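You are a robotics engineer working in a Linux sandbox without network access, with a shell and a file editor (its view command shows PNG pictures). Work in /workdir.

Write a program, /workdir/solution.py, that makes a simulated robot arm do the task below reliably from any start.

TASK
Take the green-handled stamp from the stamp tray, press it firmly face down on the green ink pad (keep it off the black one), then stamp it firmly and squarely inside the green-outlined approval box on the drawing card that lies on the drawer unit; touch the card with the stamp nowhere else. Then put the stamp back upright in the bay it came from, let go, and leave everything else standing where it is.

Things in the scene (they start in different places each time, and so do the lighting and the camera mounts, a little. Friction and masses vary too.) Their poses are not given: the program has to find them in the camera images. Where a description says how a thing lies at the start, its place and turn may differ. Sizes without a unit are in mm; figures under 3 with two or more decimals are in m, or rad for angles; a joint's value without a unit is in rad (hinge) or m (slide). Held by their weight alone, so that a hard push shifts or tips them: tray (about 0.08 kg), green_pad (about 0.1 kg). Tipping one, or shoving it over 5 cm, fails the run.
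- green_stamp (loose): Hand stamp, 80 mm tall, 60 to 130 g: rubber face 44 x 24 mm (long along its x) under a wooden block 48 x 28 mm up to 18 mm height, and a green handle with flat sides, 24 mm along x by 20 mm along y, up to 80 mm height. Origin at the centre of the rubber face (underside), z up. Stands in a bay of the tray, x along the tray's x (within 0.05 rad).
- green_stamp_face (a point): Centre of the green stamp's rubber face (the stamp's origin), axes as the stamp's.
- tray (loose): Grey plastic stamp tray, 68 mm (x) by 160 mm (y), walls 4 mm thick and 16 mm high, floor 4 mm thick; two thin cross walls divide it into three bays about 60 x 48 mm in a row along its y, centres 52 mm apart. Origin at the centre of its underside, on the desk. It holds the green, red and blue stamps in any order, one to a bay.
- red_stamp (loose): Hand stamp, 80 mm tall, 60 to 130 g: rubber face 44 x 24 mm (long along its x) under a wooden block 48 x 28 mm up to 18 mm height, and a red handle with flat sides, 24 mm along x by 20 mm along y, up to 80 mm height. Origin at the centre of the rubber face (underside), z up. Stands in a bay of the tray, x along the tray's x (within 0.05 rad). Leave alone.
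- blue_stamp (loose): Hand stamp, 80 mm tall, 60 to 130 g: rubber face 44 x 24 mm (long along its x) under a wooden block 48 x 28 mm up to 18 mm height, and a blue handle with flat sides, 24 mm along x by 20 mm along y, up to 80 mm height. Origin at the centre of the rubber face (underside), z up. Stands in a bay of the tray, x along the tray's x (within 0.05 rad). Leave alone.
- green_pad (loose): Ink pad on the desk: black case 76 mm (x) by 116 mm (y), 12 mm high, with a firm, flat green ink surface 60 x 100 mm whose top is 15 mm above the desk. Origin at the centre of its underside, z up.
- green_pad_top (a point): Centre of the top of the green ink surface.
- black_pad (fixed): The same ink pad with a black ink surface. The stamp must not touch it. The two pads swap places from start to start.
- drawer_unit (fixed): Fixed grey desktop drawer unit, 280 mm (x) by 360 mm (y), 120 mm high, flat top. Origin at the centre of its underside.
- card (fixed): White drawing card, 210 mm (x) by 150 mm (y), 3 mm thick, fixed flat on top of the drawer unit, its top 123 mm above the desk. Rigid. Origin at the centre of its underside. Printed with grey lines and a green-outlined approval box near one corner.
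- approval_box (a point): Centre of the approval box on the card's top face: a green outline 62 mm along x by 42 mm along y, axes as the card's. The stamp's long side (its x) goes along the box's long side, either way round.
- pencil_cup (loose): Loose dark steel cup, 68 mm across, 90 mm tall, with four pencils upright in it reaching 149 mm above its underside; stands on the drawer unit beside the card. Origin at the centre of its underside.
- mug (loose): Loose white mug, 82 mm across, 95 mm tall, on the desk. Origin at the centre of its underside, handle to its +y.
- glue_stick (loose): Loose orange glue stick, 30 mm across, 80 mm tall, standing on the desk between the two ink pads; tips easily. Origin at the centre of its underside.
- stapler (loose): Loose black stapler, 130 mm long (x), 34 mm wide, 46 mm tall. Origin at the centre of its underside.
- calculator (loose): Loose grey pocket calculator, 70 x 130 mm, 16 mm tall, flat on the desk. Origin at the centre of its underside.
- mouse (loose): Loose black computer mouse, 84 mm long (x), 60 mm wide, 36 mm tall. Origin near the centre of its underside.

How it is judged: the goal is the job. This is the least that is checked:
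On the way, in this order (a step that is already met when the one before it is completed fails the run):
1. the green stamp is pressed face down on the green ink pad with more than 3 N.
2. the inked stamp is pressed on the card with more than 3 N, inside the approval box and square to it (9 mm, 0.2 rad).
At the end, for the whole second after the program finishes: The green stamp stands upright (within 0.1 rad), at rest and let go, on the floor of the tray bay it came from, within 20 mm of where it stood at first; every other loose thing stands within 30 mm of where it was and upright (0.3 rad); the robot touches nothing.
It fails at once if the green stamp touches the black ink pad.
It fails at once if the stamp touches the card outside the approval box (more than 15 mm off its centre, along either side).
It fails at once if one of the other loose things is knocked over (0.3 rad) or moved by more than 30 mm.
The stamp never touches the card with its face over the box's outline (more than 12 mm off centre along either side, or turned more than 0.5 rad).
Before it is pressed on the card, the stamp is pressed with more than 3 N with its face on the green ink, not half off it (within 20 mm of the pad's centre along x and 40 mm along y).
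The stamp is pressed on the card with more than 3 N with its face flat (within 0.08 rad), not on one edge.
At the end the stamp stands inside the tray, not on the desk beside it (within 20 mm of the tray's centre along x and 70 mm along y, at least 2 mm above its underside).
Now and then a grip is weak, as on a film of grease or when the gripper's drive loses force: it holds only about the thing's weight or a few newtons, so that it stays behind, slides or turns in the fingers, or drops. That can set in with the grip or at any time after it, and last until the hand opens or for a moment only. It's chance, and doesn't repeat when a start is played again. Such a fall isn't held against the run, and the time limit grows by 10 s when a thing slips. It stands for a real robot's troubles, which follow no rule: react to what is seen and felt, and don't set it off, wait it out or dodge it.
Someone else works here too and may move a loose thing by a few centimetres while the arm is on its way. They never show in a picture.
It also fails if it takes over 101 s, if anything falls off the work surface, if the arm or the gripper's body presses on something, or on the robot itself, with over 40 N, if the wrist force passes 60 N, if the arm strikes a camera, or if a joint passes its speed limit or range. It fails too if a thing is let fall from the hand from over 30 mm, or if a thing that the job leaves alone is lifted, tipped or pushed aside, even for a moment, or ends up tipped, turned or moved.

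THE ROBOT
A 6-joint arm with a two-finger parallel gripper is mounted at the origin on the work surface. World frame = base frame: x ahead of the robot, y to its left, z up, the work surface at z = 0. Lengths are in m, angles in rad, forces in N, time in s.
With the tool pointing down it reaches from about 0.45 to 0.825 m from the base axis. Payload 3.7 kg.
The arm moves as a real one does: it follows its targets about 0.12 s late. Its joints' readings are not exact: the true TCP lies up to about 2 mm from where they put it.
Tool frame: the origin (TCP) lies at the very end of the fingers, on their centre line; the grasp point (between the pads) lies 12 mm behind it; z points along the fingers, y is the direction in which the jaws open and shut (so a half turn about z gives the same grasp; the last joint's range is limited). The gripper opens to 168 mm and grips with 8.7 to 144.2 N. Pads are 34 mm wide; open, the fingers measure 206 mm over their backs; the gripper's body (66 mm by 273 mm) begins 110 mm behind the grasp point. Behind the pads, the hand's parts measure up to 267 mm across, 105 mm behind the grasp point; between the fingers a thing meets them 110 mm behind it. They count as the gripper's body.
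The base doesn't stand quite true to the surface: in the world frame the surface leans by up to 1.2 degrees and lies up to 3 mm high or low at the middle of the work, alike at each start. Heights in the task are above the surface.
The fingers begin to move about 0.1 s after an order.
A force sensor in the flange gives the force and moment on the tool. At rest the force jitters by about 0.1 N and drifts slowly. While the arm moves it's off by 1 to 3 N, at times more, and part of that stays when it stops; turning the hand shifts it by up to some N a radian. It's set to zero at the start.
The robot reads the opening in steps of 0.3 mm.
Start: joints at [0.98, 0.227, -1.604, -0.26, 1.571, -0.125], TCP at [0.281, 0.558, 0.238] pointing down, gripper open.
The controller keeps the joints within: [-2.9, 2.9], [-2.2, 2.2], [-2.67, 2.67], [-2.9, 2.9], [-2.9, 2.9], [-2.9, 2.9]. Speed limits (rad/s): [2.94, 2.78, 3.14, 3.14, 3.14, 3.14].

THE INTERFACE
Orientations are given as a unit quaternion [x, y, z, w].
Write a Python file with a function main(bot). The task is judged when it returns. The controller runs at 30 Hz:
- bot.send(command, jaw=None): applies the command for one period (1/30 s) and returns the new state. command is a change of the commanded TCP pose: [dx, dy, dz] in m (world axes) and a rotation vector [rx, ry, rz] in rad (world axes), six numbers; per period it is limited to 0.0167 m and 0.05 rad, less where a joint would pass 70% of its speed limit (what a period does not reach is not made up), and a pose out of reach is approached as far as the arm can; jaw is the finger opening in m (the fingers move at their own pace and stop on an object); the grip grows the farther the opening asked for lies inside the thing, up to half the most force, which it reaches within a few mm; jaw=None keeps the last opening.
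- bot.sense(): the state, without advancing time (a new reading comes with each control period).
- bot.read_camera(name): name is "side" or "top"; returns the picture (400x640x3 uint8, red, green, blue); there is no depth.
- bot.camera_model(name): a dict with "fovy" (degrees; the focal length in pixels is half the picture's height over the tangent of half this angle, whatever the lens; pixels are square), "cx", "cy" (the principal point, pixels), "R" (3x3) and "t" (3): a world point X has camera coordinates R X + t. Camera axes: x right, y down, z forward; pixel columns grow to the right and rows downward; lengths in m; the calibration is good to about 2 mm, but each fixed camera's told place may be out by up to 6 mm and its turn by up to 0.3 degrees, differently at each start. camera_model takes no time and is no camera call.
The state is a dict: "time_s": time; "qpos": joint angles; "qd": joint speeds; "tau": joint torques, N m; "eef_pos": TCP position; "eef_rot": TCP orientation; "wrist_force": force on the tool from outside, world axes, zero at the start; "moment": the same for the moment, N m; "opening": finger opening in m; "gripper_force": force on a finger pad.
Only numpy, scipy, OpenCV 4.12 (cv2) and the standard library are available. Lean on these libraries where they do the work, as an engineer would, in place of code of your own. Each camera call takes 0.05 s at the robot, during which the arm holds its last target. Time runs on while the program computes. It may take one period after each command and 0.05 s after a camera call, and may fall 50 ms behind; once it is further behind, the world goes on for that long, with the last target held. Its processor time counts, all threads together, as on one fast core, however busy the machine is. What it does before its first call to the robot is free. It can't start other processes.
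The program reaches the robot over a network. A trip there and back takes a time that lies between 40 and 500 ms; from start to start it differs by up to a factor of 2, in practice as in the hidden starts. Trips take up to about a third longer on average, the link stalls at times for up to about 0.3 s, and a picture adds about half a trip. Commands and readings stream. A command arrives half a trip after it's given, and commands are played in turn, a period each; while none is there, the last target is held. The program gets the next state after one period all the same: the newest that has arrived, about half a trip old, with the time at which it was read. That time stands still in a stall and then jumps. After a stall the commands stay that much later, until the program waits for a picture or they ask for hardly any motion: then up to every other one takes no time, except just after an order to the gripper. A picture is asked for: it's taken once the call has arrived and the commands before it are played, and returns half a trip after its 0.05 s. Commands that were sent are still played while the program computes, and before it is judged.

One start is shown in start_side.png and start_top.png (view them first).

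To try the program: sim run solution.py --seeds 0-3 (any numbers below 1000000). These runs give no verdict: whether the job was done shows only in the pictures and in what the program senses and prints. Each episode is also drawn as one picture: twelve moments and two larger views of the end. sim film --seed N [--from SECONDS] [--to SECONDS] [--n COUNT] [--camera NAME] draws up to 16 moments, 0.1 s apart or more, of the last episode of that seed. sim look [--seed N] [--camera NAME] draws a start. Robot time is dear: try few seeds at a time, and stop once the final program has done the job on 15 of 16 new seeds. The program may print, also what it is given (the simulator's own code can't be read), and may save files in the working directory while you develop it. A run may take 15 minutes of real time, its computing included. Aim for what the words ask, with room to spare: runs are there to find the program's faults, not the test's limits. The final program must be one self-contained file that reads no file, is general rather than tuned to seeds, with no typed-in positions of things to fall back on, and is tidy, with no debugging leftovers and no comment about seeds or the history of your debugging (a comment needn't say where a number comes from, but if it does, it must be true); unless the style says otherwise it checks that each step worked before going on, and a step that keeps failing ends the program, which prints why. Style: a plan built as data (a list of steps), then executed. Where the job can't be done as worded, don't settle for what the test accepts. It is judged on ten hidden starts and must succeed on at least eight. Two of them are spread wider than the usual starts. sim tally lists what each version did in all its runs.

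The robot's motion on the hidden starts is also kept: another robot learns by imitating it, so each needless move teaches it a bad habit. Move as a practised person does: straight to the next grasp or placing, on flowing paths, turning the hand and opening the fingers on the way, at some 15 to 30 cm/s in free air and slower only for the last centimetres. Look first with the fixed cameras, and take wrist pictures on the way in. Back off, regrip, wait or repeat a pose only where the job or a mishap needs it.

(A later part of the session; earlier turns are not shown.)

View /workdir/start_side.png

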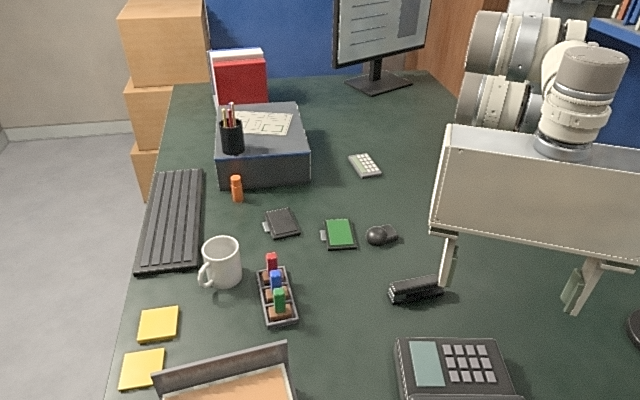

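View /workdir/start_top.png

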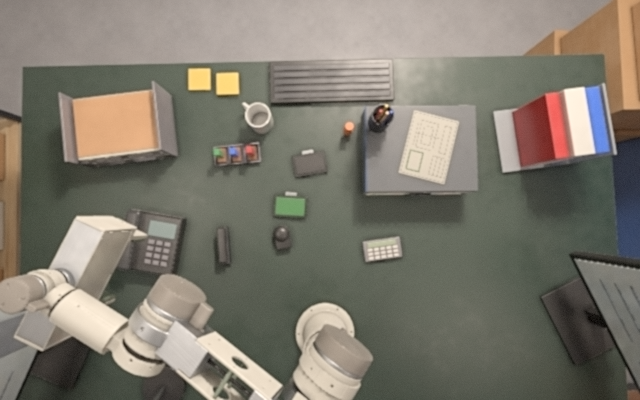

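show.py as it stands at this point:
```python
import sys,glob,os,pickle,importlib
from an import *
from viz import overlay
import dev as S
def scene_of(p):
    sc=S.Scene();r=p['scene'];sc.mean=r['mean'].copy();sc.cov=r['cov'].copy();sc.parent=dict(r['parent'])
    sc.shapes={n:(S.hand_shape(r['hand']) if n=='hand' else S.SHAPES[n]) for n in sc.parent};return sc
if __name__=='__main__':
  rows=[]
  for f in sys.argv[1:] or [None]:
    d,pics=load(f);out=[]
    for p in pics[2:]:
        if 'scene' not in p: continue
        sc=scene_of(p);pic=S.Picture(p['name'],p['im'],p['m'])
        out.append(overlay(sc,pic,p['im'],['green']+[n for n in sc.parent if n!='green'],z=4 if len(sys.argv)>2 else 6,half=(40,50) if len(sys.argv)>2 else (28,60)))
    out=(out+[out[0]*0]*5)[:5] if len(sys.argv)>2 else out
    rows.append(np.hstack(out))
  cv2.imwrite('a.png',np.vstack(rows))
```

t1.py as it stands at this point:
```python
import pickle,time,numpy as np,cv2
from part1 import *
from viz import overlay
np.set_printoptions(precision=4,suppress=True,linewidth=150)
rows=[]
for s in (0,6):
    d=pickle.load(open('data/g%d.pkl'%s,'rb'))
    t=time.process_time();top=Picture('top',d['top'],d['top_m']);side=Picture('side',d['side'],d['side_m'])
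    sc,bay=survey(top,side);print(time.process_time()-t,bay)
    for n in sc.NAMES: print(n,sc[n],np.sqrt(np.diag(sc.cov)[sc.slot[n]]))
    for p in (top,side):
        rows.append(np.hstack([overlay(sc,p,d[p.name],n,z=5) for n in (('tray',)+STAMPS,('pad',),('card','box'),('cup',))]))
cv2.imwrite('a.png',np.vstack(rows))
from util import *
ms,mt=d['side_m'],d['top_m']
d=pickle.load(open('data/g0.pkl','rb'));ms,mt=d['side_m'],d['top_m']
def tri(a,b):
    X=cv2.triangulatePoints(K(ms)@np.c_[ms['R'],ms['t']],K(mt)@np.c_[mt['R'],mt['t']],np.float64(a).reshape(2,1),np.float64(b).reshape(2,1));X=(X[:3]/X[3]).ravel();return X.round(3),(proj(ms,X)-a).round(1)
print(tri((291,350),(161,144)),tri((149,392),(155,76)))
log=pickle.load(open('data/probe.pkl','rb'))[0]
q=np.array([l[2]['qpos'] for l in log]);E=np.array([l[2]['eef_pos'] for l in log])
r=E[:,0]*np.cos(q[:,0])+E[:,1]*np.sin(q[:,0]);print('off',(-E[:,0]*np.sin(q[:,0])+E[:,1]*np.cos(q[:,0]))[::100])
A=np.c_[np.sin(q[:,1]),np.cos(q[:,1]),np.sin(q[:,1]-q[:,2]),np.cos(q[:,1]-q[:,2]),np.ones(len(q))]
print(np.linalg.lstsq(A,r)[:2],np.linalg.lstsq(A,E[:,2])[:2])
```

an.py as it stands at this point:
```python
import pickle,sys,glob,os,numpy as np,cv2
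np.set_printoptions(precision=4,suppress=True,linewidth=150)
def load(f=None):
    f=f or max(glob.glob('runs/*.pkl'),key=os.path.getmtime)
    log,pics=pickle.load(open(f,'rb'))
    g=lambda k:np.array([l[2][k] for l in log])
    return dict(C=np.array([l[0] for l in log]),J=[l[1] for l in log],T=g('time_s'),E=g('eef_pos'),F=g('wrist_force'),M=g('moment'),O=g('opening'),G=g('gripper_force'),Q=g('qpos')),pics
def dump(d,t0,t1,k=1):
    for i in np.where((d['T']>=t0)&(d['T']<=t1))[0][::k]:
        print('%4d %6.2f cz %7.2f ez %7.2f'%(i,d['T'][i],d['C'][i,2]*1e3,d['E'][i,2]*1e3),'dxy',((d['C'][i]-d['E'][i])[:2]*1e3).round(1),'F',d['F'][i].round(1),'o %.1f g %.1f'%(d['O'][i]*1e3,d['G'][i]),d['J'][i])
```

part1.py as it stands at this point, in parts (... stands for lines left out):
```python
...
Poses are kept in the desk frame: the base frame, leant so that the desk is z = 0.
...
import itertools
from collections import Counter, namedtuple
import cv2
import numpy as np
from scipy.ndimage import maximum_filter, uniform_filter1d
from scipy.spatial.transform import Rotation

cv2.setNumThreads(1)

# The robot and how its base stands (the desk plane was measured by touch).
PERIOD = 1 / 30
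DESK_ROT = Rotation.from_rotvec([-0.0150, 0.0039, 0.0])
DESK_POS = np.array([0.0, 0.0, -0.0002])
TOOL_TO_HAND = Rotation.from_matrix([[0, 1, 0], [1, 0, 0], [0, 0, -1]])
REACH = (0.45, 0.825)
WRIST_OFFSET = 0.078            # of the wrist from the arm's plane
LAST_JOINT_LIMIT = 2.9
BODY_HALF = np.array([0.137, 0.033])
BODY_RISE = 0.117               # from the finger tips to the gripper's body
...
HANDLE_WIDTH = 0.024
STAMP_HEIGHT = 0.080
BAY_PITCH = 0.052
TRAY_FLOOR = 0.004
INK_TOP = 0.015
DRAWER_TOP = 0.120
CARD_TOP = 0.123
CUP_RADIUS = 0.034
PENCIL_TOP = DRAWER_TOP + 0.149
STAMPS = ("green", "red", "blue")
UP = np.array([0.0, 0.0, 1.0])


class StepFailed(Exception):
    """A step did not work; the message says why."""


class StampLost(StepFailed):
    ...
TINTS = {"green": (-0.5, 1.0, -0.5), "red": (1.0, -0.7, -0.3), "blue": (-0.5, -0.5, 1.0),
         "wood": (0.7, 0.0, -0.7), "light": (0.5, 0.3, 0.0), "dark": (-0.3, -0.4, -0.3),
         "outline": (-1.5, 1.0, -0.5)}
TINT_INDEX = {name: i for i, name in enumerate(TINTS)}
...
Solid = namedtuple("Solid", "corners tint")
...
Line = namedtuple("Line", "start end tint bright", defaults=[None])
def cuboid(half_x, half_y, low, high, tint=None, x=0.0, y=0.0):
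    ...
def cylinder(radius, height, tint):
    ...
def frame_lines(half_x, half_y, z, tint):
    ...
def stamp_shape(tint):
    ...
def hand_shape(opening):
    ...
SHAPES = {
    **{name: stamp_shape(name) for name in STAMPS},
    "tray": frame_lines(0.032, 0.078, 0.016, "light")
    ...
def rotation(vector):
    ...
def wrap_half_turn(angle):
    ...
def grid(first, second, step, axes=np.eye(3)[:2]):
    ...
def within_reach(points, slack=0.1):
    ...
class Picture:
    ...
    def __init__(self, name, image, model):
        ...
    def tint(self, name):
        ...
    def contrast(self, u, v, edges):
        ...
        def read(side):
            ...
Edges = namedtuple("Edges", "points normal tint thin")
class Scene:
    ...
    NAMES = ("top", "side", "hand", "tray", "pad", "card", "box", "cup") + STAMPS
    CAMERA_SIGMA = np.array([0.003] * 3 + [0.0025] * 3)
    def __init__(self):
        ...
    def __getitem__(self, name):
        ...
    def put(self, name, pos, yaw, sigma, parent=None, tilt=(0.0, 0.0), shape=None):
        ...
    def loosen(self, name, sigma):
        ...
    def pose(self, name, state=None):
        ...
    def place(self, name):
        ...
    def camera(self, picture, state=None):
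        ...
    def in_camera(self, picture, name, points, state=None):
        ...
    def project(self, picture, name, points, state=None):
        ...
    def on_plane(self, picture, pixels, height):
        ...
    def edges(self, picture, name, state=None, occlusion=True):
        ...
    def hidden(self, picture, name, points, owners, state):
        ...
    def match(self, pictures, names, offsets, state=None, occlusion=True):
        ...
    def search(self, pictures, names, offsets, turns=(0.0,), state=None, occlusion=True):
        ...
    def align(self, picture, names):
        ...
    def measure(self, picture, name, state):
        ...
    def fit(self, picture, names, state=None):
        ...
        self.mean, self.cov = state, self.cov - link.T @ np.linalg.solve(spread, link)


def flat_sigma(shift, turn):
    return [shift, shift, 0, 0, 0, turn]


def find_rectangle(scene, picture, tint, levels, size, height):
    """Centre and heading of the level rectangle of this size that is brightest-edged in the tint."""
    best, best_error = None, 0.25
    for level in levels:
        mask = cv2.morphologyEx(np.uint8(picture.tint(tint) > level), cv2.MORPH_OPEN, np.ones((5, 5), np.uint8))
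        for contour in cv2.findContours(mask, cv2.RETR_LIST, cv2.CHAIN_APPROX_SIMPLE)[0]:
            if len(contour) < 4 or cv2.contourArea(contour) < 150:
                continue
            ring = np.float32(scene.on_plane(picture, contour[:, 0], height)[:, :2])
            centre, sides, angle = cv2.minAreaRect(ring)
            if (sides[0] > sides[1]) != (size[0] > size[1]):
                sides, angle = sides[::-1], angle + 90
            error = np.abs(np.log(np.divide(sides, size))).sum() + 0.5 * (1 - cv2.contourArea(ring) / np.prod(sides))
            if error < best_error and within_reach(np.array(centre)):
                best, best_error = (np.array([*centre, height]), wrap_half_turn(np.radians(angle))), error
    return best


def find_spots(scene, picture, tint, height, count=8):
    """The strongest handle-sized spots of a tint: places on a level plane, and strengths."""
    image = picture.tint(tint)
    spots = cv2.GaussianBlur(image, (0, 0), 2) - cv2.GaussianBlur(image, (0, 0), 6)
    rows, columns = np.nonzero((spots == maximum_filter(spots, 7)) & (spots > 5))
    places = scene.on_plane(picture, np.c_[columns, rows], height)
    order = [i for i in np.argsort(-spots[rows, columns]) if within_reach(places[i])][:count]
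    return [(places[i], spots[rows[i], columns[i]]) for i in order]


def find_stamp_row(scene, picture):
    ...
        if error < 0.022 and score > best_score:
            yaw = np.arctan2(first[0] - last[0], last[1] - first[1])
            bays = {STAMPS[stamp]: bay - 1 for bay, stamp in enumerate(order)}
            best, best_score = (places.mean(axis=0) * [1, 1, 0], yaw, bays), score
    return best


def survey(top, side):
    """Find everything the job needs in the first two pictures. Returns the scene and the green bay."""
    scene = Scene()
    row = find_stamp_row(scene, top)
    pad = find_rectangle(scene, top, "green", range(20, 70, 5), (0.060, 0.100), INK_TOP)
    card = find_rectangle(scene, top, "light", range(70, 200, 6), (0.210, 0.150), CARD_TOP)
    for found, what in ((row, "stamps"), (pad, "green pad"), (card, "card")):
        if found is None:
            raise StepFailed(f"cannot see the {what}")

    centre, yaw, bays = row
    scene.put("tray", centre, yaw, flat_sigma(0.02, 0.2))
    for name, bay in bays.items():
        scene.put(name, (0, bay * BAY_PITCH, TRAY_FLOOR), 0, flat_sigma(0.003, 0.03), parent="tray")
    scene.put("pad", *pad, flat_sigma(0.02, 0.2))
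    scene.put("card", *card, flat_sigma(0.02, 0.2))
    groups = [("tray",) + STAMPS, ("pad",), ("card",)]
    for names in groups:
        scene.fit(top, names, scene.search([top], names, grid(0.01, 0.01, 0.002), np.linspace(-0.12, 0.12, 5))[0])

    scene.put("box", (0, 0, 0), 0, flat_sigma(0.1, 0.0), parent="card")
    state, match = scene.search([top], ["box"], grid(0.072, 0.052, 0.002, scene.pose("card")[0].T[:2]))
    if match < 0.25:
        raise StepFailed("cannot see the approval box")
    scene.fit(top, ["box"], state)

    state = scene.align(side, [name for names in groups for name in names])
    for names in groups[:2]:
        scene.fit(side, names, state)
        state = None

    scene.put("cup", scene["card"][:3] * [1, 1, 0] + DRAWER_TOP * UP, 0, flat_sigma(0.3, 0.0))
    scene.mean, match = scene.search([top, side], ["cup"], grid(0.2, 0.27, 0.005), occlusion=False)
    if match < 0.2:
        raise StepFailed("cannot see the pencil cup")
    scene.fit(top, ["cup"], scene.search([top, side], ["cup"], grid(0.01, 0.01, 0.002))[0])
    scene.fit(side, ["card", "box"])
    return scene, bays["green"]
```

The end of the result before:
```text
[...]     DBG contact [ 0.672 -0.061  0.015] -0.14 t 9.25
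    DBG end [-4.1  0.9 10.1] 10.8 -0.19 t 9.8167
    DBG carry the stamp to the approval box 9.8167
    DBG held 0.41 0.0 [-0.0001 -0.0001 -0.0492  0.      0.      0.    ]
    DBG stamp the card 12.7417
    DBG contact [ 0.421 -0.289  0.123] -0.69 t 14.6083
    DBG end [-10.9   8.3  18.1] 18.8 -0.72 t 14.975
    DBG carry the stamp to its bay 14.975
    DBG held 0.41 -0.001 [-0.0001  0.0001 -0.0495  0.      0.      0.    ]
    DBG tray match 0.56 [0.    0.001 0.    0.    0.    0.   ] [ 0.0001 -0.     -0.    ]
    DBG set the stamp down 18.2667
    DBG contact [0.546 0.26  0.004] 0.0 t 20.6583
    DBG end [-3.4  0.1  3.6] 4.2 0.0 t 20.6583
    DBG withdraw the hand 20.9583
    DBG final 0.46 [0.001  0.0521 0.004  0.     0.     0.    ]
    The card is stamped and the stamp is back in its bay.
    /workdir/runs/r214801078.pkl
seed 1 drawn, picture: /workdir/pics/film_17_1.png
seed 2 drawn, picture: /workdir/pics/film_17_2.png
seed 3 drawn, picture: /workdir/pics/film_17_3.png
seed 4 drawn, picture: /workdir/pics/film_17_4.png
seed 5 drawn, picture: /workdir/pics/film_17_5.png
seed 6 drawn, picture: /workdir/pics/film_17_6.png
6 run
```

```bash
cd /workdir; python3 show.py runs/r214785105.pkl runs/r214785407.pkl runs/r214801125.pkl runs/r214801078.pkl; python3 -c "
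from an import *
d,p=load('runs/r214785105.pkl'); dump(d,3.2,4.6,2); dump(d,8.2,9.8,2);dump(d,19.5,21,3)"
```

View /workdir/a.png

```text
  71   3.21 cz   51.13 ez   80.17 dxy [-0.3 -1.7] F [ 3.1  3.  -1.2] o 51.9 g 0.0 0.052
  73   3.27 cz   46.62 ez   69.90 dxy [ 0.2 -1. ] F [ 2.7  3.7 -0.7] o 51.9 g 0.0 0.052
  75   3.35 cz   44.47 ez   58.87 dxy [ 0.8 -0.4] F [ 1.   2.4 -1.1] o 51.9 g 0.0 0.052
  77   3.42 cz   43.76 ez   50.84 dxy [1.4 0. ] F [ 2.9  3.8 -0.7] o 51.9 g 0.0 0.052
  79   3.48 cz   43.65 ez   45.59 dxy [1.6 0.3] F [ 2.4  3.6 -1.8] o 51.9 g 0.0 0.0234
  81   3.54 cz   43.65 ez   43.57 dxy [1.3 0.3] F [ 1.7  3.5 -2.1] o 51.9 g 0.0 0.0234
  83   3.62 cz   43.65 ez   43.60 dxy [ 0.5 -0.1] F [ 2.6  3.6 -0.3] o 51.9 g 0.0 0.0234
  85   3.67 cz   43.65 ez   44.03 dxy [ 0.1 -0.2] F [2.1 3.3 0. ] o 50.2 g 0.0 0.0234
  87   3.74 cz   43.65 ez   44.40 dxy [-0.1 -0.3] F [ 2.2  3.7 -0.2] o 42.4 g 0.0 0.0234
  89   3.82 cz   43.65 ez   44.59 dxy [-0.3 -0.4] F [ 2.5  3.6 -0.6] o 31.2 g 0.0 0.0234
  91   3.88 cz   43.65 ez   44.73 dxy [-0.5 -0.3] F [3.2 3.8 0.7] o 25.4 g 0.5 0.0234
  93   3.95 cz   43.78 ez   44.70 dxy [-0.5 -0.3] F [ 2.   3.3 -1.4] o 24.1 g 21.5 0.0234
  95   4.02 cz   44.54 ez   44.70 dxy [-0.5 -0.2] F [ 1.9  3.7 -1.1] o 24.1 g 27.0 0.0234
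  97   4.08 cz   46.82 ez   44.67 dxy [-0.4 -0.2] F [ 1.9  3.6 -1. ] o 24.1 g 27.2 0.0234
  99   4.15 cz   51.54 ez   44.69 dxy [-0.4 -0.1] F [ 2.3  3.7 -1.2] o 24.1 g 27.2 0.0234
 101   4.21 cz   59.22 ez   44.64 dxy [0.1 0.3] F [ 2.3  3.4 -2. ] o 24.1 g 27.2 0.0234
 103   4.28 cz   70.10 ez   45.50 dxy [1. 1.] F [ 2.2  3.5 -2.9] o 24.1 g 27.2 0.0234
 105   4.34 cz   84.00 ez   48.85 dxy [1.7 1.6] F [ 1.8  3.1 -3.4] o 24.1 g 27.2 0.0234
 107   4.41 cz   99.72 ez   55.87 dxy [1.6 1.5] F [ 1.5  3.5 -2.2] o 24.1 g 27.2 0.0234
 109   4.47 cz  115.67 ez   66.35 dxy [0.9 0. ] F [ 2.1  3.4 -2.7] o 24.1 g 27.2 0.0234
 111   4.54 cz  130.45 ez   79.73 dxy [-0.1 -3.6] F [ 2.9  3.5 -1.9] o 24.1 g 27.2 0.0234
 215   8.20 cz   63.46 ez   66.23 dxy [-1.1 -0. ] F [ 1.7  2.1 -0.8] o 24.1 g 27.2 0.0234
 217   8.28 cz   63.46 ez   65.53 dxy [-0.9  0. ] F [ 0.8  1.7 -0.9] o 24.1 g 27.2 0.0234
 219   8.33 cz   63.46 ez   64.82 dxy [-0.5 -0.1] F [ 1.2  1.4 -1.1] o 24.1 g 27.2 0.0234
 221   8.40 cz   62.95 ez   64.33 dxy [-0.3 -0.2] F [ 1.5  1.6 -1. ] o 24.1 g 27.2 0.0234
 223   8.47 cz   62.66 ez   64.22 dxy [-0.2 -0.2] F [ 1.4  1.4 -1.1] o 24.1 g 27.2 0.0234
 225   8.54 cz   62.61 ez   64.23 dxy [-0.4 -0.1] F [ 1.1  1.8 -1. ] o 24.1 g 27.2 0.0234
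 227   8.60 cz   62.59 ez   64.04 dxy [-0.5 -0.1] F [ 1.1  2.  -1. ] o 24.1 g 27.2 0.0234
 229   8.68 cz   62.18 ez   63.45 dxy [-0.2 -0.1] F [ 1.1  1.5 -1.2] o 24.1 g 27.2 0.0234
 231   8.73 cz   61.66 ez   63.08 dxy [-0.  -0.2] F [ 1.4  1.6 -1.4] o 24.1 g 27.2 0.0234
 233   8.80 cz   61.40 ez   62.97 dxy [-0.1 -0.2] F [ 1.   1.7 -1.3] o 24.1 g 27.2 0.0234
 235   8.88 cz   61.37 ez   62.89 dxy [-0.3 -0.1] F [ 1.2  1.5 -0.5] o 24.1 g 27.2 0.0234
 237   8.93 cz   61.11 ez   62.59 dxy [-0.4 -0.1] F [0.7 1.9 3.9] o 24.1 g 26.0 0.0234
 239   9.00 cz   60.84 ez   62.46 dxy [-0.6 -0.1] F [1. 2. 7.] o 24.1 g 24.4 0.0234
 241   9.07 cz   60.65 ez   62.37 dxy [-0.8 -0. ] F [-0.3  2.2  7.3] o 24.1 g 23.8 0.0234
 243   9.13 cz   60.55 ez   62.31 dxy [-0.9  0. ] F [0.5 2.3 6.7] o 24.1 g 23.2 0.0234
 245   9.20 cz   60.38 ez   62.22 dxy [-1.  0.] F [0.5 2.5 8.9] o 24.1 g 22.2 0.0234
 247   9.28 cz   60.38 ez   62.12 dxy [-1.2  0. ] F [0.9 2.5 8.8] o 24.1 g 21.7 0.0234
 249   9.34 cz   60.38 ez   62.06 dxy [-1.3  0.1] F [ 0.5  2.5 10. ] o 24.1 g 21.5 0.0234
 251   9.40 cz   60.38 ez   62.02 dxy [-1.4  0.1] F [ 0.6  2.7 10.6] o 24.1 g 21.5 0.0234
 253   9.47 cz   60.51 ez   61.99 dxy [-1.4  0.1] F [ 0.1  2.8 11.7] o 24.1 g 21.5 0.0234
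 255   9.54 cz   61.27 ez   62.00 dxy [-1.4  0.1] F [ 0.1  3.  11.3] o 24.1 g 21.5 0.0234
 257   9.61 cz   63.55 ez   62.00 dxy [-1.4  0.1] F [-0.1  2.9 11.5] o 24.1 g 21.5 0.0234
 259   9.67 cz   68.28 ez   61.98 dxy [-1.4  0.2] F [ 0.4  2.8 11. ] o 24.1 g 21.6 0.0234
 261   9.74 cz   75.96 ez   62.01 dxy [-0.6  0.1] F [3.8 0.9 7.3] o 24.1 g 21.7 0.0234
 263   9.80 cz   86.84 ez   62.13 dxy [ 1.2 -0.3] F [ 0.9  1.1 -1.5] o 24.1 g 21.6 0.0234
 541  19.52 cz   47.02 ez   48.78 dxy [-0.4 -0.6] F [ 2.1  2.7 -1.5] o 24.1 g 21.5 0.0234
 544  19.62 cz   46.62 ez   47.92 dxy [-0.1 -0.3] F [ 1.8  3.1 -1.3] o 24.1 g 21.5 0.0234
 547  19.73 cz   46.16 ez   47.73 dxy [-0.2 -0.3] F [ 1.7  3.5 -1.2] o 24.1 g 21.5 0.0234
 550  19.82 cz   46.10 ez   47.54 dxy [-0.3 -0.3] F [ 2.1  3.2 -0.9] o 24.1 g 21.5 0.0234
 553  19.93 cz   45.49 ez   46.83 dxy [-0.1 -0.2] F [ 1.9  3.2 -1.8] o 24.1 g 21.5 0.0234
 556  20.02 cz   44.95 ez   46.51 dxy [-0.1 -0.2] F [ 1.9  3.3 -1.1] o 24.1 g 21.5 0.0234
 559  20.12 cz   44.77 ez   46.19 dxy [-0.2 -0.3] F [ 1.7  3.5 -0.8] o 24.1 g 21.5 0.0234
 562  20.22 cz   44.14 ez   45.57 dxy [-0.1 -0.2] F [ 1.8  3.7 -1. ] o 24.1 g 21.5 0.0234
 565  20.32 cz   43.63 ez   45.16 dxy [-0.1 -0.2] F [ 1.9  3.4 -1.1] o 24.1 g 21.5 0.0234
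 568  20.42 cz   43.40 ez   44.84 dxy [-0.1 -0.2] F [ 2.3  3.6 -1.3] o 24.1 g 21.5 0.0234
 571  20.52 cz   42.81 ez   44.22 dxy [-0.1 -0.2] F [ 2.3  3.4 -1.1] o 24.1 g 21.5 0.0234
 574  20.62 cz   42.32 ez   43.84 dxy [-0.1 -0.2] F [ 1.8  2.7 -0.8] o 24.1 g 21.5 0.0234
 577  20.73 cz   42.24 ez   43.75 dxy [-0.4 -0.4] F [0.1 1.9 5.4] o 24.1 g 21.5 0.052
 580  20.82 cz   42.24 ez   43.75 dxy [-0.6 -0.6] F [-0.6  1.5  9.3] o 23.7 g 21.4 0.052
 583  20.92 cz   42.37 ez   43.35 dxy [-0.5 -0.4] F [ 1.5  2.9 -0.2] o 29.2 g 0.0 0.052
```

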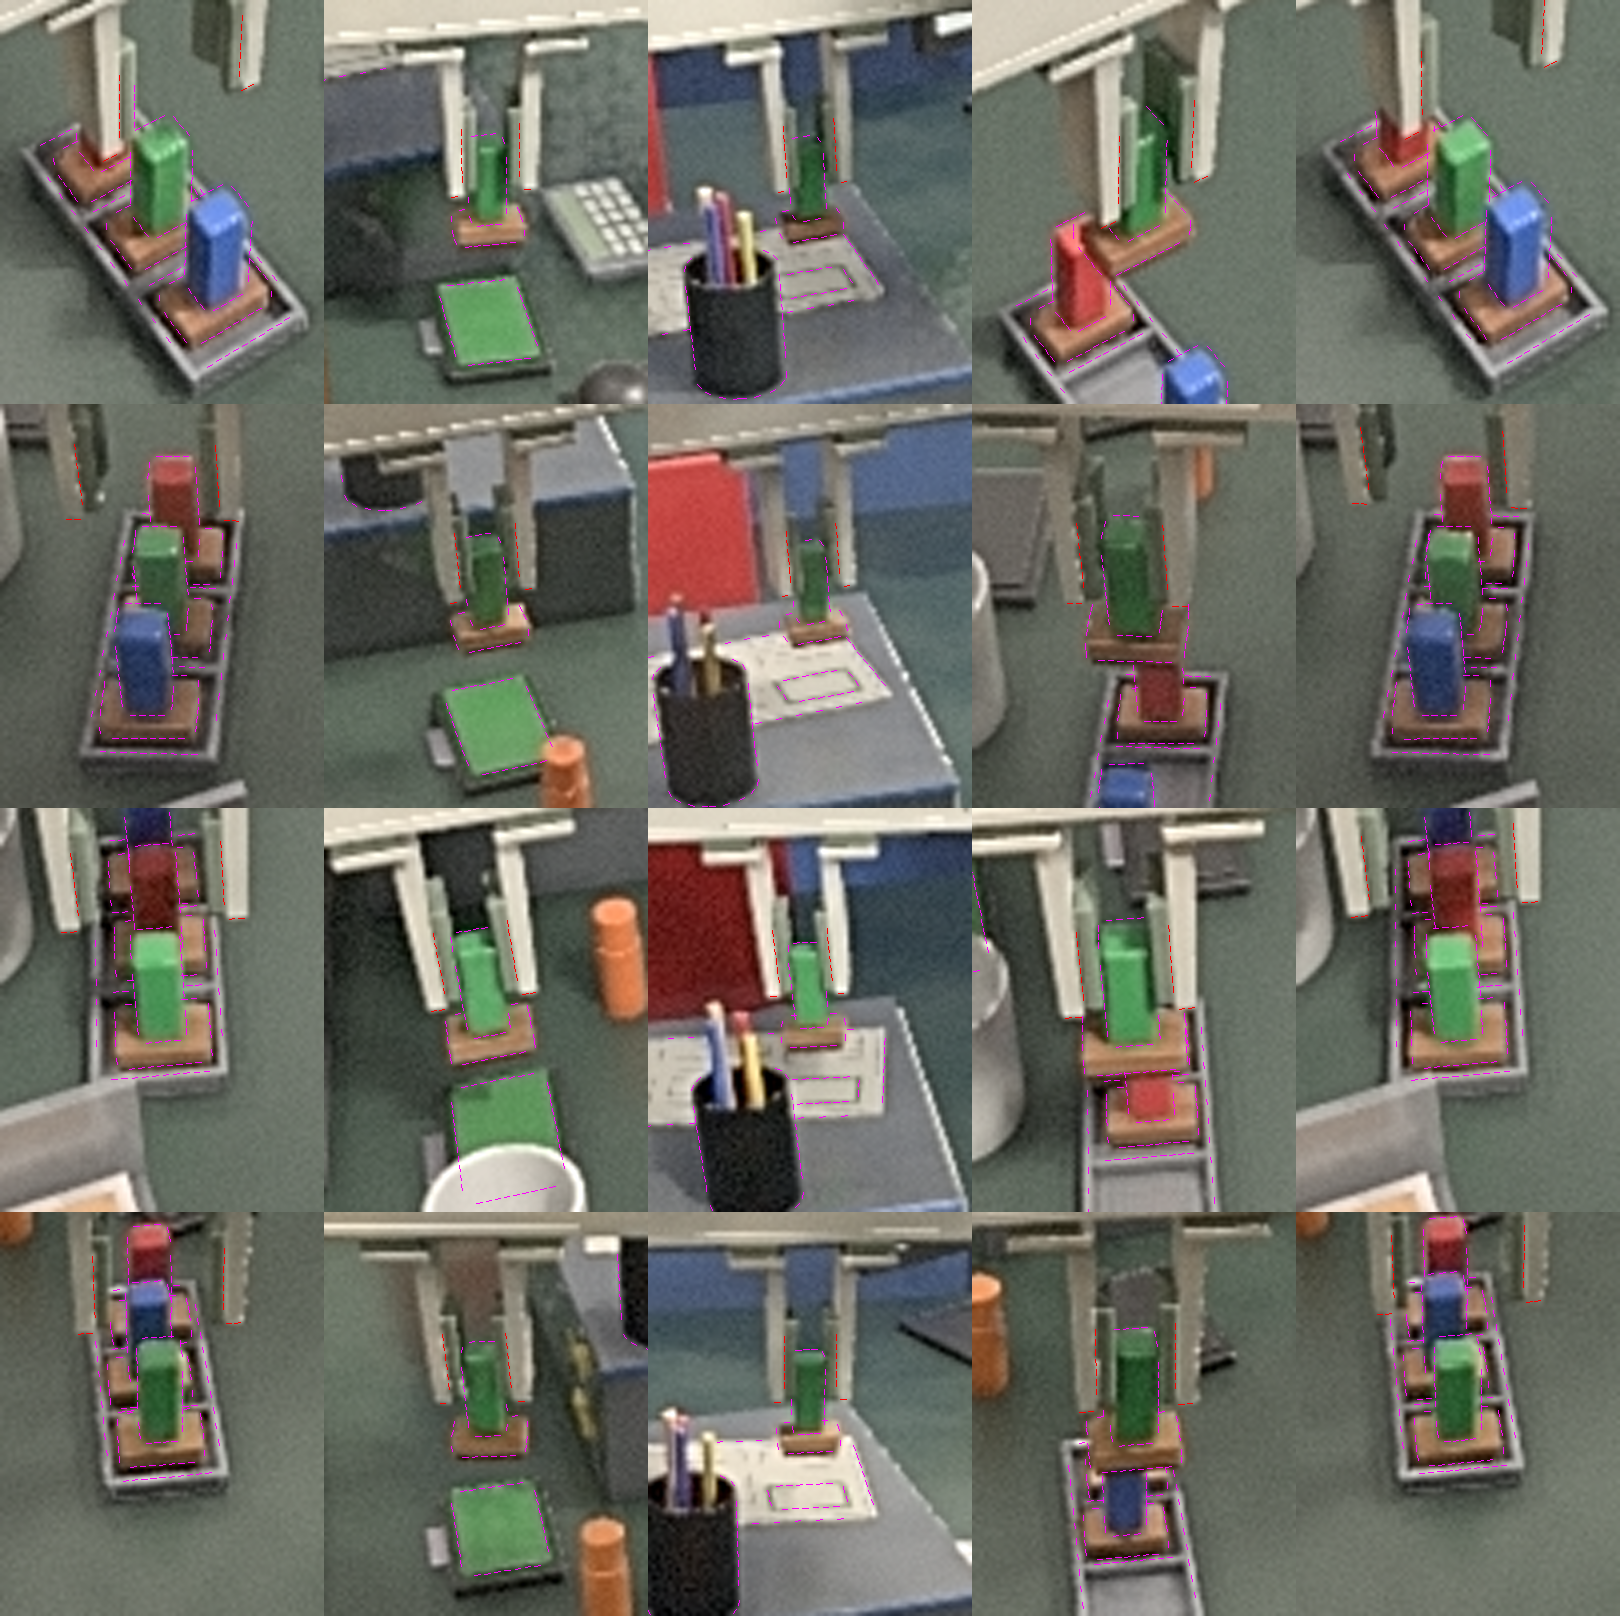

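```bash
cd /workdir; time (for s in $(seq 40 199); do p=$(sim look --seed $s --camera top | awk '{print $2}'); mv $p looks/top_$s.png; done); cat > t2.py <<'E'
import pickle,numpy as np,cv2,sys,glob
import part1 as S
from part1 import *
from an import load
np.set_printoptions(precision=3,suppress=True,linewidth=150)
ms=[load(f)[1][0]['m'] for f in glob.glob('runs/*.pkl')[:7]]
m=dict(ms[0]);R=Rotation.from_matrix([x['R'] for x in ms]).mean().as_matrix();C=np.mean([-x['R'].T@x['t'] for x in ms],0);m['R']=R;m['t']=-R@C
out=[]
for s in range(200):
    im=cv2.imread('looks/top_%d.png'%s)[...,::-1].copy();top=Picture('top',im,m);sc=Scene()
    row=find_stamp_row(sc,top);pad=find_rectangle(sc,top,"green",range(20,70,5),(0.06,0.1),INK_TOP);card=find_rectangle(sc,top,"light",range(70,200,6),(.21,.15),CARD_TOP)
    if None in (row,pad,card): print(s,'MISSING',row is None,pad is None,card is None);continue
    c,yaw,bays=row
    sc.put("tray",c,yaw,flat_sigma(.02,.2))
    for n,b in bays.items(): sc.put(n,(0,b*BAY_PITCH,TRAY_FLOOR),0,flat_sigma(.003,.03),parent='tray')
    sc.put('pad',*pad,flat_sigma(.02,.2));sc.put('card',*card,flat_sigma(.02,.2));mm=[]
    for names in [("tray",)+STAMPS,("pad",),("card",)]:
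        st,a=sc.search([top],names,grid(.01,.01,.002),np.linspace(-.12,.12,5));sc.fit(top,names,st);mm.append(a)
    sc.put("box",(0,0,0),0,flat_sigma(.1,0),parent='card')
    st,a=sc.search([top],['box'],grid(.072,.052,.002,sc.pose('card')[0].T[:2]));sc.fit(top,['box'],st);mm.append(a)
    sc.put("cup",sc["card"][:3]*[1,1,0]+DRAWER_TOP*UP,0,flat_sigma(.3,0))
    sc.mean,a=sc.search([top],["cup"],grid(.2,.27,.005),occlusion=False);mm.append(a)
    out.append([s,*mm,*sc['box'][:2],*(sc['cup']-sc['card'])[:2],sc['tray'][5],sc['pad'][5],sc['card'][5],*sc['tray'][:2],*sc['pad'][:2],*sc.place('box')[0][:2],np.linalg.norm((sc.place('box')[0]-sc['cup'][:3])[:2]),np.linalg.norm((sc['pad']-sc['cup'])[:2])])
out=np.array(out)
for i,n in enumerate('m_tray m_pad m_card m_box m_cup boxx boxy cupx cupy trayyaw padyaw cardyaw tx ty px py bx by box-cup pad-cup'.split(),1):
    o=np.argsort(out[:,i]);print(n,out[o[:4],i],out[o[:4],0].astype(int),np.median(out[:,i]).round(3),out[o[-4:],i],out[o[-4:],0].astype(int))
E
python3 t2.py
```

```text
14 MISSING False False True
15 MISSING False False True
41 MISSING False True False
73 MISSING False False True
108 MISSING False True False
124 MISSING False False True
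134 MISSING False False True
147 MISSING False False True
149 MISSING False False True
156 MISSING False False True
167 MISSING False False True
170 MISSING False False True
178 MISSING False False True
193 MISSING False False True
m_tray [0.24  0.248 0.256 0.268] [151 196 142 106] 0.365 [0.435 0.444 0.449 0.479] [ 53 181  65  98]
m_pad [0.329 0.333 0.333 0.338] [116  69 135 127] 0.401 [0.435 0.438 0.442 0.447] [168 179  94  88]
m_card [-0.052  0.126  0.325  0.37 ] [173  98  39  53] 0.624 [0.662 0.667 0.668 0.672] [ 11  31 146 139]
m_box [0.132 0.254 0.299 0.524] [ 98  39 173 183] 0.599 [0.621 0.621 0.622 0.63 ] [ 74 115  56 119]
m_cup [0.24  0.338 0.342 0.356] [ 98  57 125   1] 0.49 [0.634 0.638 0.662 0.678] [ 39  53  52 182]
boxx [-0.065 -0.059 -0.057 -0.057] [ 39  53 114 143] -0.055 [-0.054 -0.053 -0.051 -0.028] [  4  31 173  98]
boxy [0.033 0.033 0.033 0.033] [ 93 130 183   2] 0.035 [0.036 0.036 0.037 0.055] [50 82 53 98]
cupx [-0.035 -0.03  -0.025 -0.025] [137  79 145  76] 0.038 [0.1   0.1   0.1   0.115] [ 92 114 129  54]
cupy [-0.06  -0.005  0.12   0.155] [ 98 173 130 129] 0.18 [0.205 0.205 0.205 0.21 ] [ 50  53 132 115]
trayyaw [-0.354 -0.342 -0.341 -0.34 ] [ 89  79 112  52] -0.041 [0.352 0.353 0.355 0.358] [116  44 126  97]
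padyaw [-0.222 -0.215 -0.215 -0.214] [ 23   3  48 162] -0.005 [0.21  0.216 0.231 0.232] [ 16 184 118 100]
cardyaw [-1.464 -0.491 -0.423 -0.421] [173   7  86 139] -0.023 [0.459 0.466 0.471 0.802] [137 168   9  98]
tx [0.353 0.361 0.366 0.368] [168  85 172  44] 0.516 [0.633 0.638 0.644 0.645] [166  10  92 176]
ty [0.143 0.163 0.165 0.167] [137  24   3 152] 0.299 [0.416 0.422 0.428 0.446] [109 171  94 155]
px [0.396 0.401 0.406 0.408] [  7 121 117 191] 0.588 [0.73  0.731 0.732 0.734] [101  25 199 115]
py [-0.114 -0.111 -0.101 -0.093] [195  33  27 163] 0.04 [0.163 0.17  0.174 0.176] [ 90   5 136 138]
bx [0.356 0.358 0.36  0.364] [192  96 154  67] 0.473 [0.589 0.592 0.593 0.689] [103  64 128 173]
by [-0.574 -0.453 -0.449 -0.448] [173  75  91 195] -0.341 [-0.218 -0.217 -0.205  0.272] [176  31 116  98]
box-cup [0.06  0.123 0.127 0.13 ] [173 145  22 130] 0.175 [0.225 0.227 0.23  0.233] [ 54   0 185  92]
pad-cup [0.121 0.129 0.134 0.141] [163 150 102  58] 0.249 [0.419 0.427 0.452 0.806] [ 96   7 192 173]

real	3m49.191s
user	0m5.153s
sys	0m1.547s
```

```bash
cd /workdir; python3 -c "
import cv2,numpy as np
L=[14,15,73,124,134,147,149,156,167,170,178,193,173,98,39,53,41,108,151,130]
cv2.imwrite('a.png',np.vstack([np.hstack([cv2.putText(cv2.imread('looks/top_%d.png'%L[r*4+c])[50:300,150:560].copy(),str(L[r*4+c]),(5,240),0,.6,(0,0,255),2) for c in range(4)]) for r in range(5)]))
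for s in L: 
  im=cv2.imread('looks/top_%d.png'%s)[...,::-1]; print(s,im[110:200,400:470].reshape(-1,3).max(0))
"
```

View /workdir/a.png

```text
14 [241 228 210]
15 [255 252 221]
73 [255 252 239]
124 [255 249 215]
134 [255 255 236]
147 [255 255 251]
149 [255 255 253]
156 [238 225 207]
167 [255 255 241]
170 [255 247 228]
178 [255 247 228]
193 [255 241 222]
173 [250 238 218]
98 [247 235 216]
39 [255 253 235]
53 [255 255 244]
41 [225 211 189]
108 [233 223 188]
151 [233 215 179]
130 [191 184 170]
```

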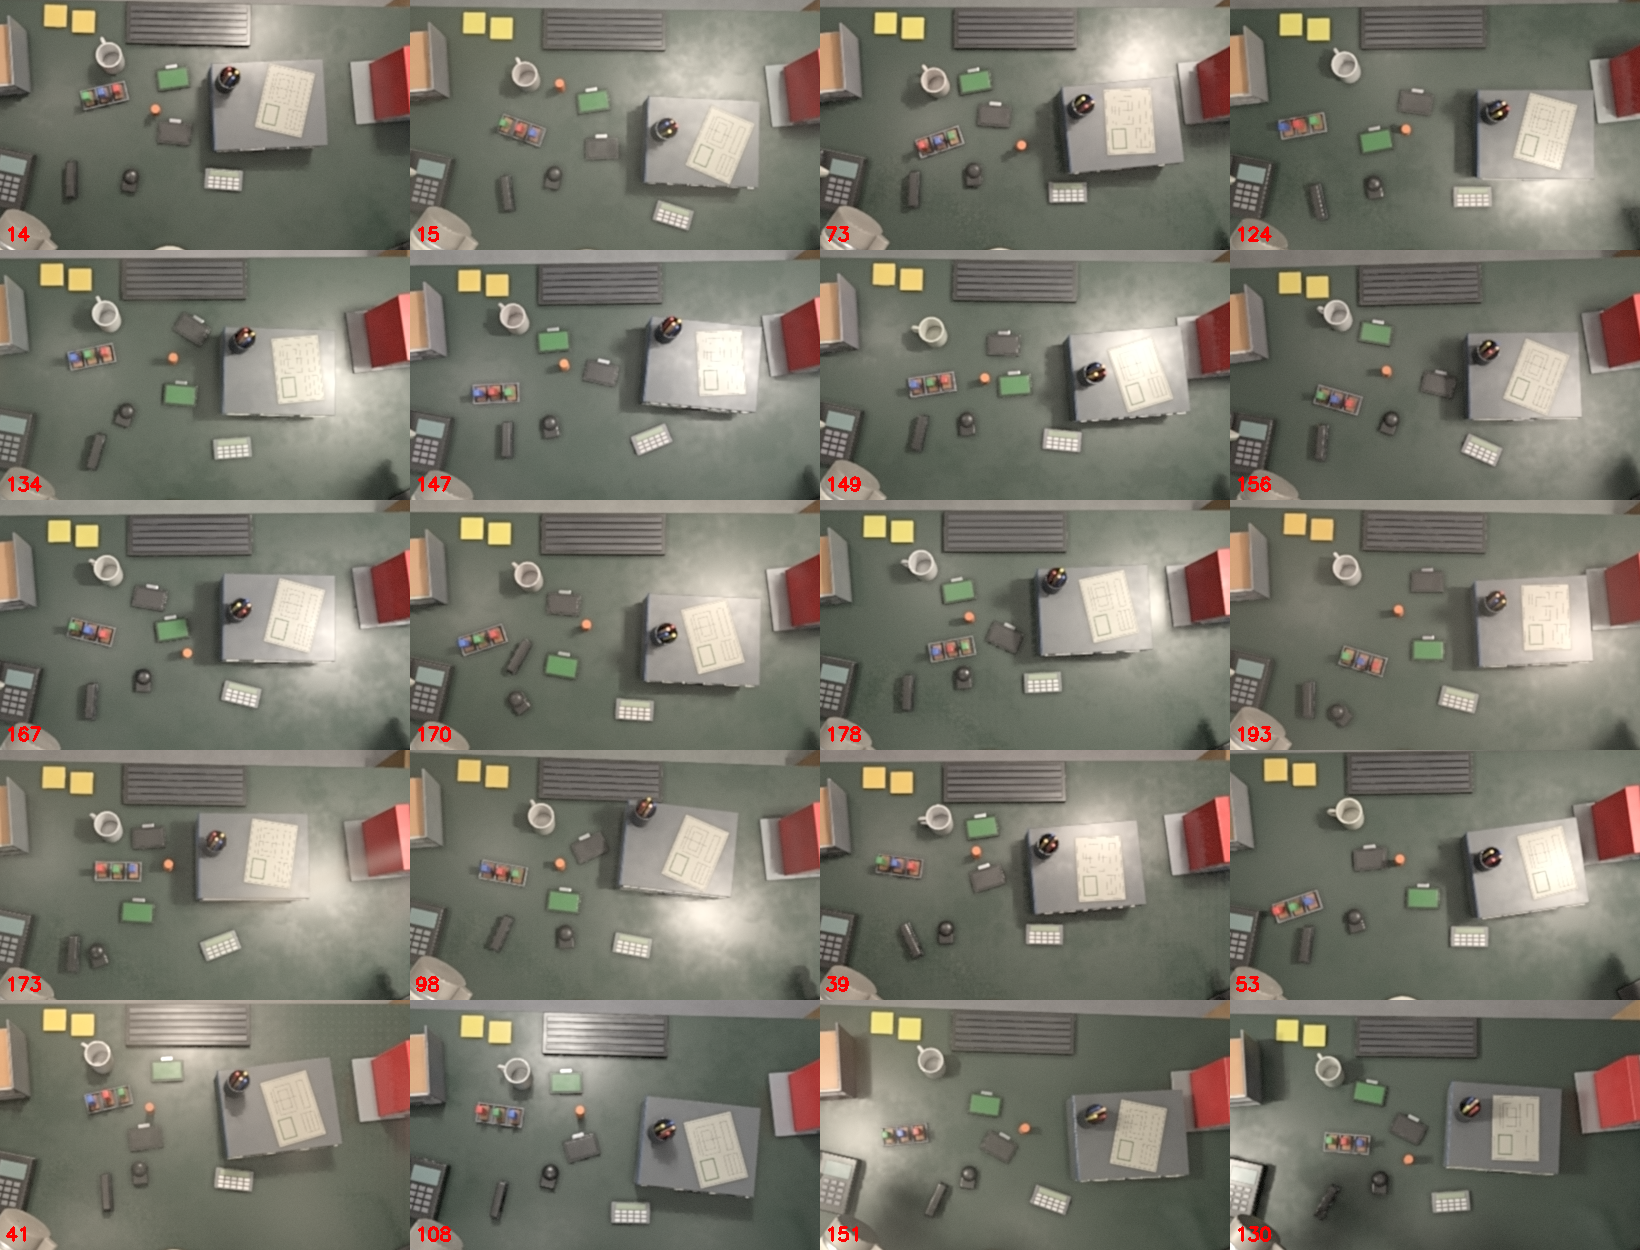

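```bash
cd /workdir; python3 - <<'E'
s=open('part1.py').read()
a=s.index("def find_rectangle");b=s.index("def find_spots")
s=s[:a]+'''def find_rectangle(picture, tint, size, height, thin=False):
    """The level rectangle whose four sides show best: centre, heading and match (0 to 1)."""
    cell, cells, middle = 0.003, 440, np.array([0.55, 0.0, height])
    half = np.round(np.array(size) / cell / 2).astype(int)
    lens = np.array([[picture.focal, 0, picture.middle[0]], [0, picture.focal, picture.middle[1]], [0, 0, 1]])
    kernel = np.float32([[-0.75, 1.5, -0.75]]) * 1.5 if thin else np.float32([[-1, 0, 1]])
    best = None, None, -1
    for yaw in np.arange(-0.9, 0.91, 0.15):
        axes = cell * rotation(yaw * UP)[:, :2]
        corner = middle - axes @ [cells / 2, cells / 2]
        level = cv2.warpPerspective(picture.tint(tint), lens @ picture.rot @ np.c_[axes, corner - picture.pos],
                                    (cells, cells), flags=cv2.INTER_LINEAR | cv2.WARP_INVERSE_MAP)
        sides = []
        for axis, across, along in ((0, kernel, (1, 2 * half[1] - 1)), (1, kernel.T, (2 * half[0] - 1, 1))):
            contrast = cv2.filter2D(level, -1, across)
            contrast = cv2.blur(contrast / (np.abs(contrast) + 20), along)
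            sides += [np.roll(contrast, half[axis], 1 - axis),
                      np.roll(contrast, -half[axis], 1 - axis) * (1 if thin else -1)]
        match = (np.minimum.reduce(sides) + sum(sides) / 4) / 2
        rows, columns = np.nonzero(match > max(best[2], 0.1))
        places = corner + np.c_[columns, rows] @ axes.T
        matches = match[rows, columns] * within_reach(places)
        if len(matches) and matches.max() > best[2]:
            best = places[matches.argmax()], yaw, matches.max()
    return best


'''+s[b:]
a=s.index("def survey")
s=s[:a]+'''def survey(top, side):
    """Find everything the job needs in the first two pictures. Returns the scene and the green bay."""
    scene = Scene()
    row = find_stamp_row(scene, top)
    if row is None:
        raise StepFailed("cannot see the three stamps")
    centre, yaw, bays = row
    scene.put("tray", centre, yaw, flat_sigma(0.02, 0.2))
    for name, bay in bays.items():
        scene.put(name, (0, bay * BAY_PITCH, TRAY_FLOOR), 0, flat_sigma(0.003, 0.03), parent="tray")
    for name, found in (("pad", find_rectangle(top, "green", (0.060, 0.100), INK_TOP)),
                        ("box", find_rectangle(top, "outline", (0.062, 0.042), CARD_TOP, thin=True))):
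        if found[2] < 0.15:
            raise StepFailed(f"cannot see the {name}")
        scene.put(name, *found[:2], flat_sigma(0.02, 0.2))
    for names in (TRAY_GROUP, ["pad"], ["box"]):
        scene.fit(top, names, scene.search([top], names, grid(0.01, 0.01, 0.002), np.linspace(-0.12, 0.12, 5))[0])

    scene.put("card", (0, 0, 0), 0, flat_sigma(0.1, 0.0), parent="box")
    scene.fit(top, ["card"], scene.search([top], ["card"], grid(0.072, 0.052, 0.002, scene.pose("box")[0].T[:2]))[0])
    scene.fit(side, TRAY_GROUP, scene.align(side, [*TRAY_GROUP, "pad", "card"]))
    scene.fit(side, ["pad"])

    scene.put("cup", [*scene.place("card")[0][:2], DRAWER_TOP], 0, flat_sigma(0.3, 0.0))
    scene.mean, match = scene.search([top, side], ["cup"], grid(0.2, 0.27, 0.005), occlusion=False)
    if match < 0.2:
        raise StepFailed("cannot see the pencil cup")
    scene.fit(top, ["cup"], scene.search([top, side], ["cup"], grid(0.01, 0.01, 0.002))[0])
    scene.fit(side, ["box", "card"])
    return scene, bays["green"]
'''
s=s.replace('STAMPS = ("green", "red", "blue")\n','STAMPS = ("green", "red", "blue")\nTRAY_GROUP = ("tray",) + STAMPS\n')
s=s.replace("[-0.0150, 0.0039, 0.0]","[-0.0143, 0.0039, 0.0]").replace("0.0, 0.0, -0.0002]","0.0, 0.0, -0.0005]")
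open('part1.py','w').write(s)
s=open('t2.py').read()
a=s.index("    row=find");b=s.index("    sc.put(\"cup\"")
s=s[:a]+'''    row=find_stamp_row(sc,top);pad=find_rectangle(top,"green",(0.06,0.1),INK_TOP);box=find_rectangle(top,"outline",(.062,.042),CARD_TOP,True)
    c,yaw,bays=row
    sc.put("tray",c,yaw,flat_sigma(.02,.2))
    for n,b in bays.items(): sc.put(n,(0,b*BAY_PITCH,TRAY_FLOOR),0,flat_sigma(.003,.03),parent='tray')
    sc.put('pad',*pad[:2],flat_sigma(.02,.2));sc.put('box',*box[:2],flat_sigma(.02,.2));mm=[]
    for names in [("tray",)+STAMPS,("pad",),("box",)]:
        st,a=sc.search([top],names,grid(.01,.01,.002),np.linspace(-.12,.12,5));sc.fit(top,names,st);mm.append(a)
    sc.put("card",(0,0,0),0,flat_sigma(.1,0),parent='box')
    st,a=sc.search([top],['card'],grid(.072,.052,.002,sc.pose('box')[0].T[:2]));sc.fit(top,['card'],st);mm.append(a)
    t2=Picture('top',im,m)
    for n in ('pad','box'):
        u,v=sc.project(top,n,np.zeros((1,3)))[0].astype(int);t2.tints[:,v-22:v+22,u-22:u+22]=t2.tints[:,v-23:v-22,u-22:u+22]
    extra=[pad[2],box[2],pad[2]-find_rectangle(t2,"green",(0.06,0.1),INK_TOP)[2],box[2]-find_rectangle(t2,"outline",(.062,.042),CARD_TOP,True)[2]]
'''+s[b:]
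s=s.replace('sc["card"][:3]*[1,1,0]','sc.place("card")[0]*[1,1,0]').replace("*sc['box'][:2],*(sc['cup']-sc['card'])[:2]","*sc['card'][:2],*(sc['cup']-sc['box'])[:2]").replace("sc['card'][5]","sc['box'][5]").replace("[:2])])\n","[:2]),*extra])\n").replace("m_card m_box","m_box m_card").replace("pad-cup'","pad-cup fpad fbox marpad marbox'")
open('t2.py','w').write(s)
E
time python3 t2.py; OMP_NUM_THREADS=1 python3 t1.py | head -14
```

```text
m_tray [0.24  0.248 0.256 0.268] [151 196 142 106] 0.365 [0.435 0.435 0.443 0.449] [104  53 181  65]
m_pad [0.244 0.295 0.329 0.333] [ 41 108 116  69] 0.399 [0.435 0.438 0.441 0.447] [168 179  94  88]
m_box [0.507 0.508 0.527 0.53 ] [ 29 101 183  82] 0.597 [0.622 0.622 0.622 0.626] [ 94 152 180  56]
m_card [0.076 0.121 0.13  0.145] [43 49 29 82] 0.62 [0.663 0.666 0.668 0.671] [163  31 146 139]
m_cup [0.293 0.293 0.312 0.338] [ 82 101  49  57] 0.493 [0.662 0.668 0.669 0.68 ] [ 52  14  39 182]
boxx [-0.067 -0.066 -0.065  0.053] [ 82 101  49  31] 0.055 [0.058 0.058 0.064 0.066] [124  53  29  43]
boxy [-0.057 -0.037 -0.037 -0.037] [ 43 149 134  53] -0.035 [-0.023 -0.022 -0.007  0.041] [ 29 101  82  49]
cupx [-0.134 -0.099 -0.012  0.026] [101  49  43 145] 0.093 [0.162 0.162 0.168 0.233] [129  92  54  29]
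cupy [-0.142 -0.067 -0.041 -0.027] [101  49  29  82] 0.146 [0.184 0.188 0.19  0.198] [  0 137   9  72]
trayyaw [-0.354 -0.345 -0.342 -0.339] [ 89 112  79  52] -0.024 [0.351 0.353 0.356 0.359] [116  44 126  97]
padyaw [-0.224 -0.215 -0.211 -0.206] [162   3  48  23] -0.001 [0.209 0.213 0.231 0.233] [ 16 184 100 118]
cardyaw [-0.884 -0.492 -0.422 -0.421] [43  7 86 15] -0.018 [0.444 0.458 0.467 0.471] [ 72 137 168   9]
tx [0.353 0.361 0.366 0.368] [168  85 172  44] 0.515 [0.638 0.644 0.644 0.645] [ 10  92  14 176]
ty [0.143 0.145 0.146 0.163] [137 193 178  24] 0.298 [0.416 0.422 0.428 0.446] [109 171  94 155]
px [0.396 0.398 0.401 0.405] [  7 170 121 117] 0.589 [0.732 0.732 0.734 0.734] [199  41 101 115]
py [-0.114 -0.111 -0.101 -0.093] [195  33  27 163] 0.04 [0.163 0.17  0.174 0.176] [ 90   5 136 138]
bx [0.356 0.358 0.36  0.364] [192  96 154  67] 0.475 [0.587 0.589 0.592 0.593] [  5 103  64 128]
by [-0.453 -0.449 -0.449 -0.448] [ 75  91 149 195] -0.341 [0.168 0.17  0.251 0.253] [ 49  29 101  82]
box-cup [0.022 0.112 0.119 0.123] [ 43  82  49 145] 0.174 [0.227 0.23  0.233 0.237] [  0 185  92  29]
pad-cup [0.121 0.123 0.129 0.133] [163  29 150 102] 0.249 [0.416 0.419 0.428 0.452] [ 91  96   7 192]
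fpad [0.205 0.252 0.26  0.268] [ 41 108  69 102] 0.34 [0.375 0.375 0.382 0.384] [168  76  88  94]
fbox [0.283 0.289 0.296 0.3  ] [ 78 192 142  64] 0.414 [0.461 0.461 0.462 0.472] [  1  93 127   4]
marpad [0.097 0.124 0.13  0.146] [ 41 108 102 196] 0.241 [1.362 1.363 1.368 1.369] [159 191 185 129]
marbox [0.003 0.005 0.012 0.019] [ 82  49 160  39] 0.145 [0.236 0.243 0.257 0.265] [109 165  52 171]
0.27035049400000005 1
top [-0.0014 -0.0007 -0.0049  0.0021 -0.0002  0.0015] [0.0025 0.0025 0.002  0.0021 0.0019 0.002 ]
side [ 0.0018  0.0009  0.0039  0.0001 -0.     -0.001 ] [0.0025 0.0025 0.0021 0.0016 0.0019 0.0021]
hand [0. 0. 0. 0. 0. 0.] [0. 0. 0. 0. 0. 0.]
tray [ 0.5611  0.3715  0.      0.      0.     -0.3374] [0.0027 0.0025 0.     0.     0.     0.0063]
pad [ 0.5105  0.1372  0.015   0.      0.     -0.1977] [0.0028 0.0027 0.     0.     0.     0.0117]
card [ 0.055 -0.033  0.     0.     0.     0.   ] [0.0011 0.0011 0.     0.     0.     0.    ]
box [ 0.5112 -0.3177  0.123   0.      0.      0.363 ] [0.003  0.0029 0.     0.     0.     0.0068]
cup [ 0.646  -0.1394  0.12    0.      0.      0.    ] [0.003  0.0028 0.     0.     0.     0.    ]
green [0.0007 0.0527 0.004  0.     0.     0.0312] [0.0005 0.0005 0.     0.     0.     0.0195]
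red [0.0025 0.0024 0.004  0.     0.     0.0005] [0.0004 0.0007 0.     0.     0.     0.0224]
blue [ 0.0016 -0.0528  0.004   0.      0.      0.04  ] [0.0005 0.0007 0.     0.     0.     0.0227]
0.26473423100000004 1
top [ 0.0006  0.0009 -0.003  -0.0009  0.0027 -0.0018] [0.0026 0.0025 0.0021 0.0021 0.002  0.0021]

real	1m0.135s
user	3m5.029s
sys	0m0.293s
```

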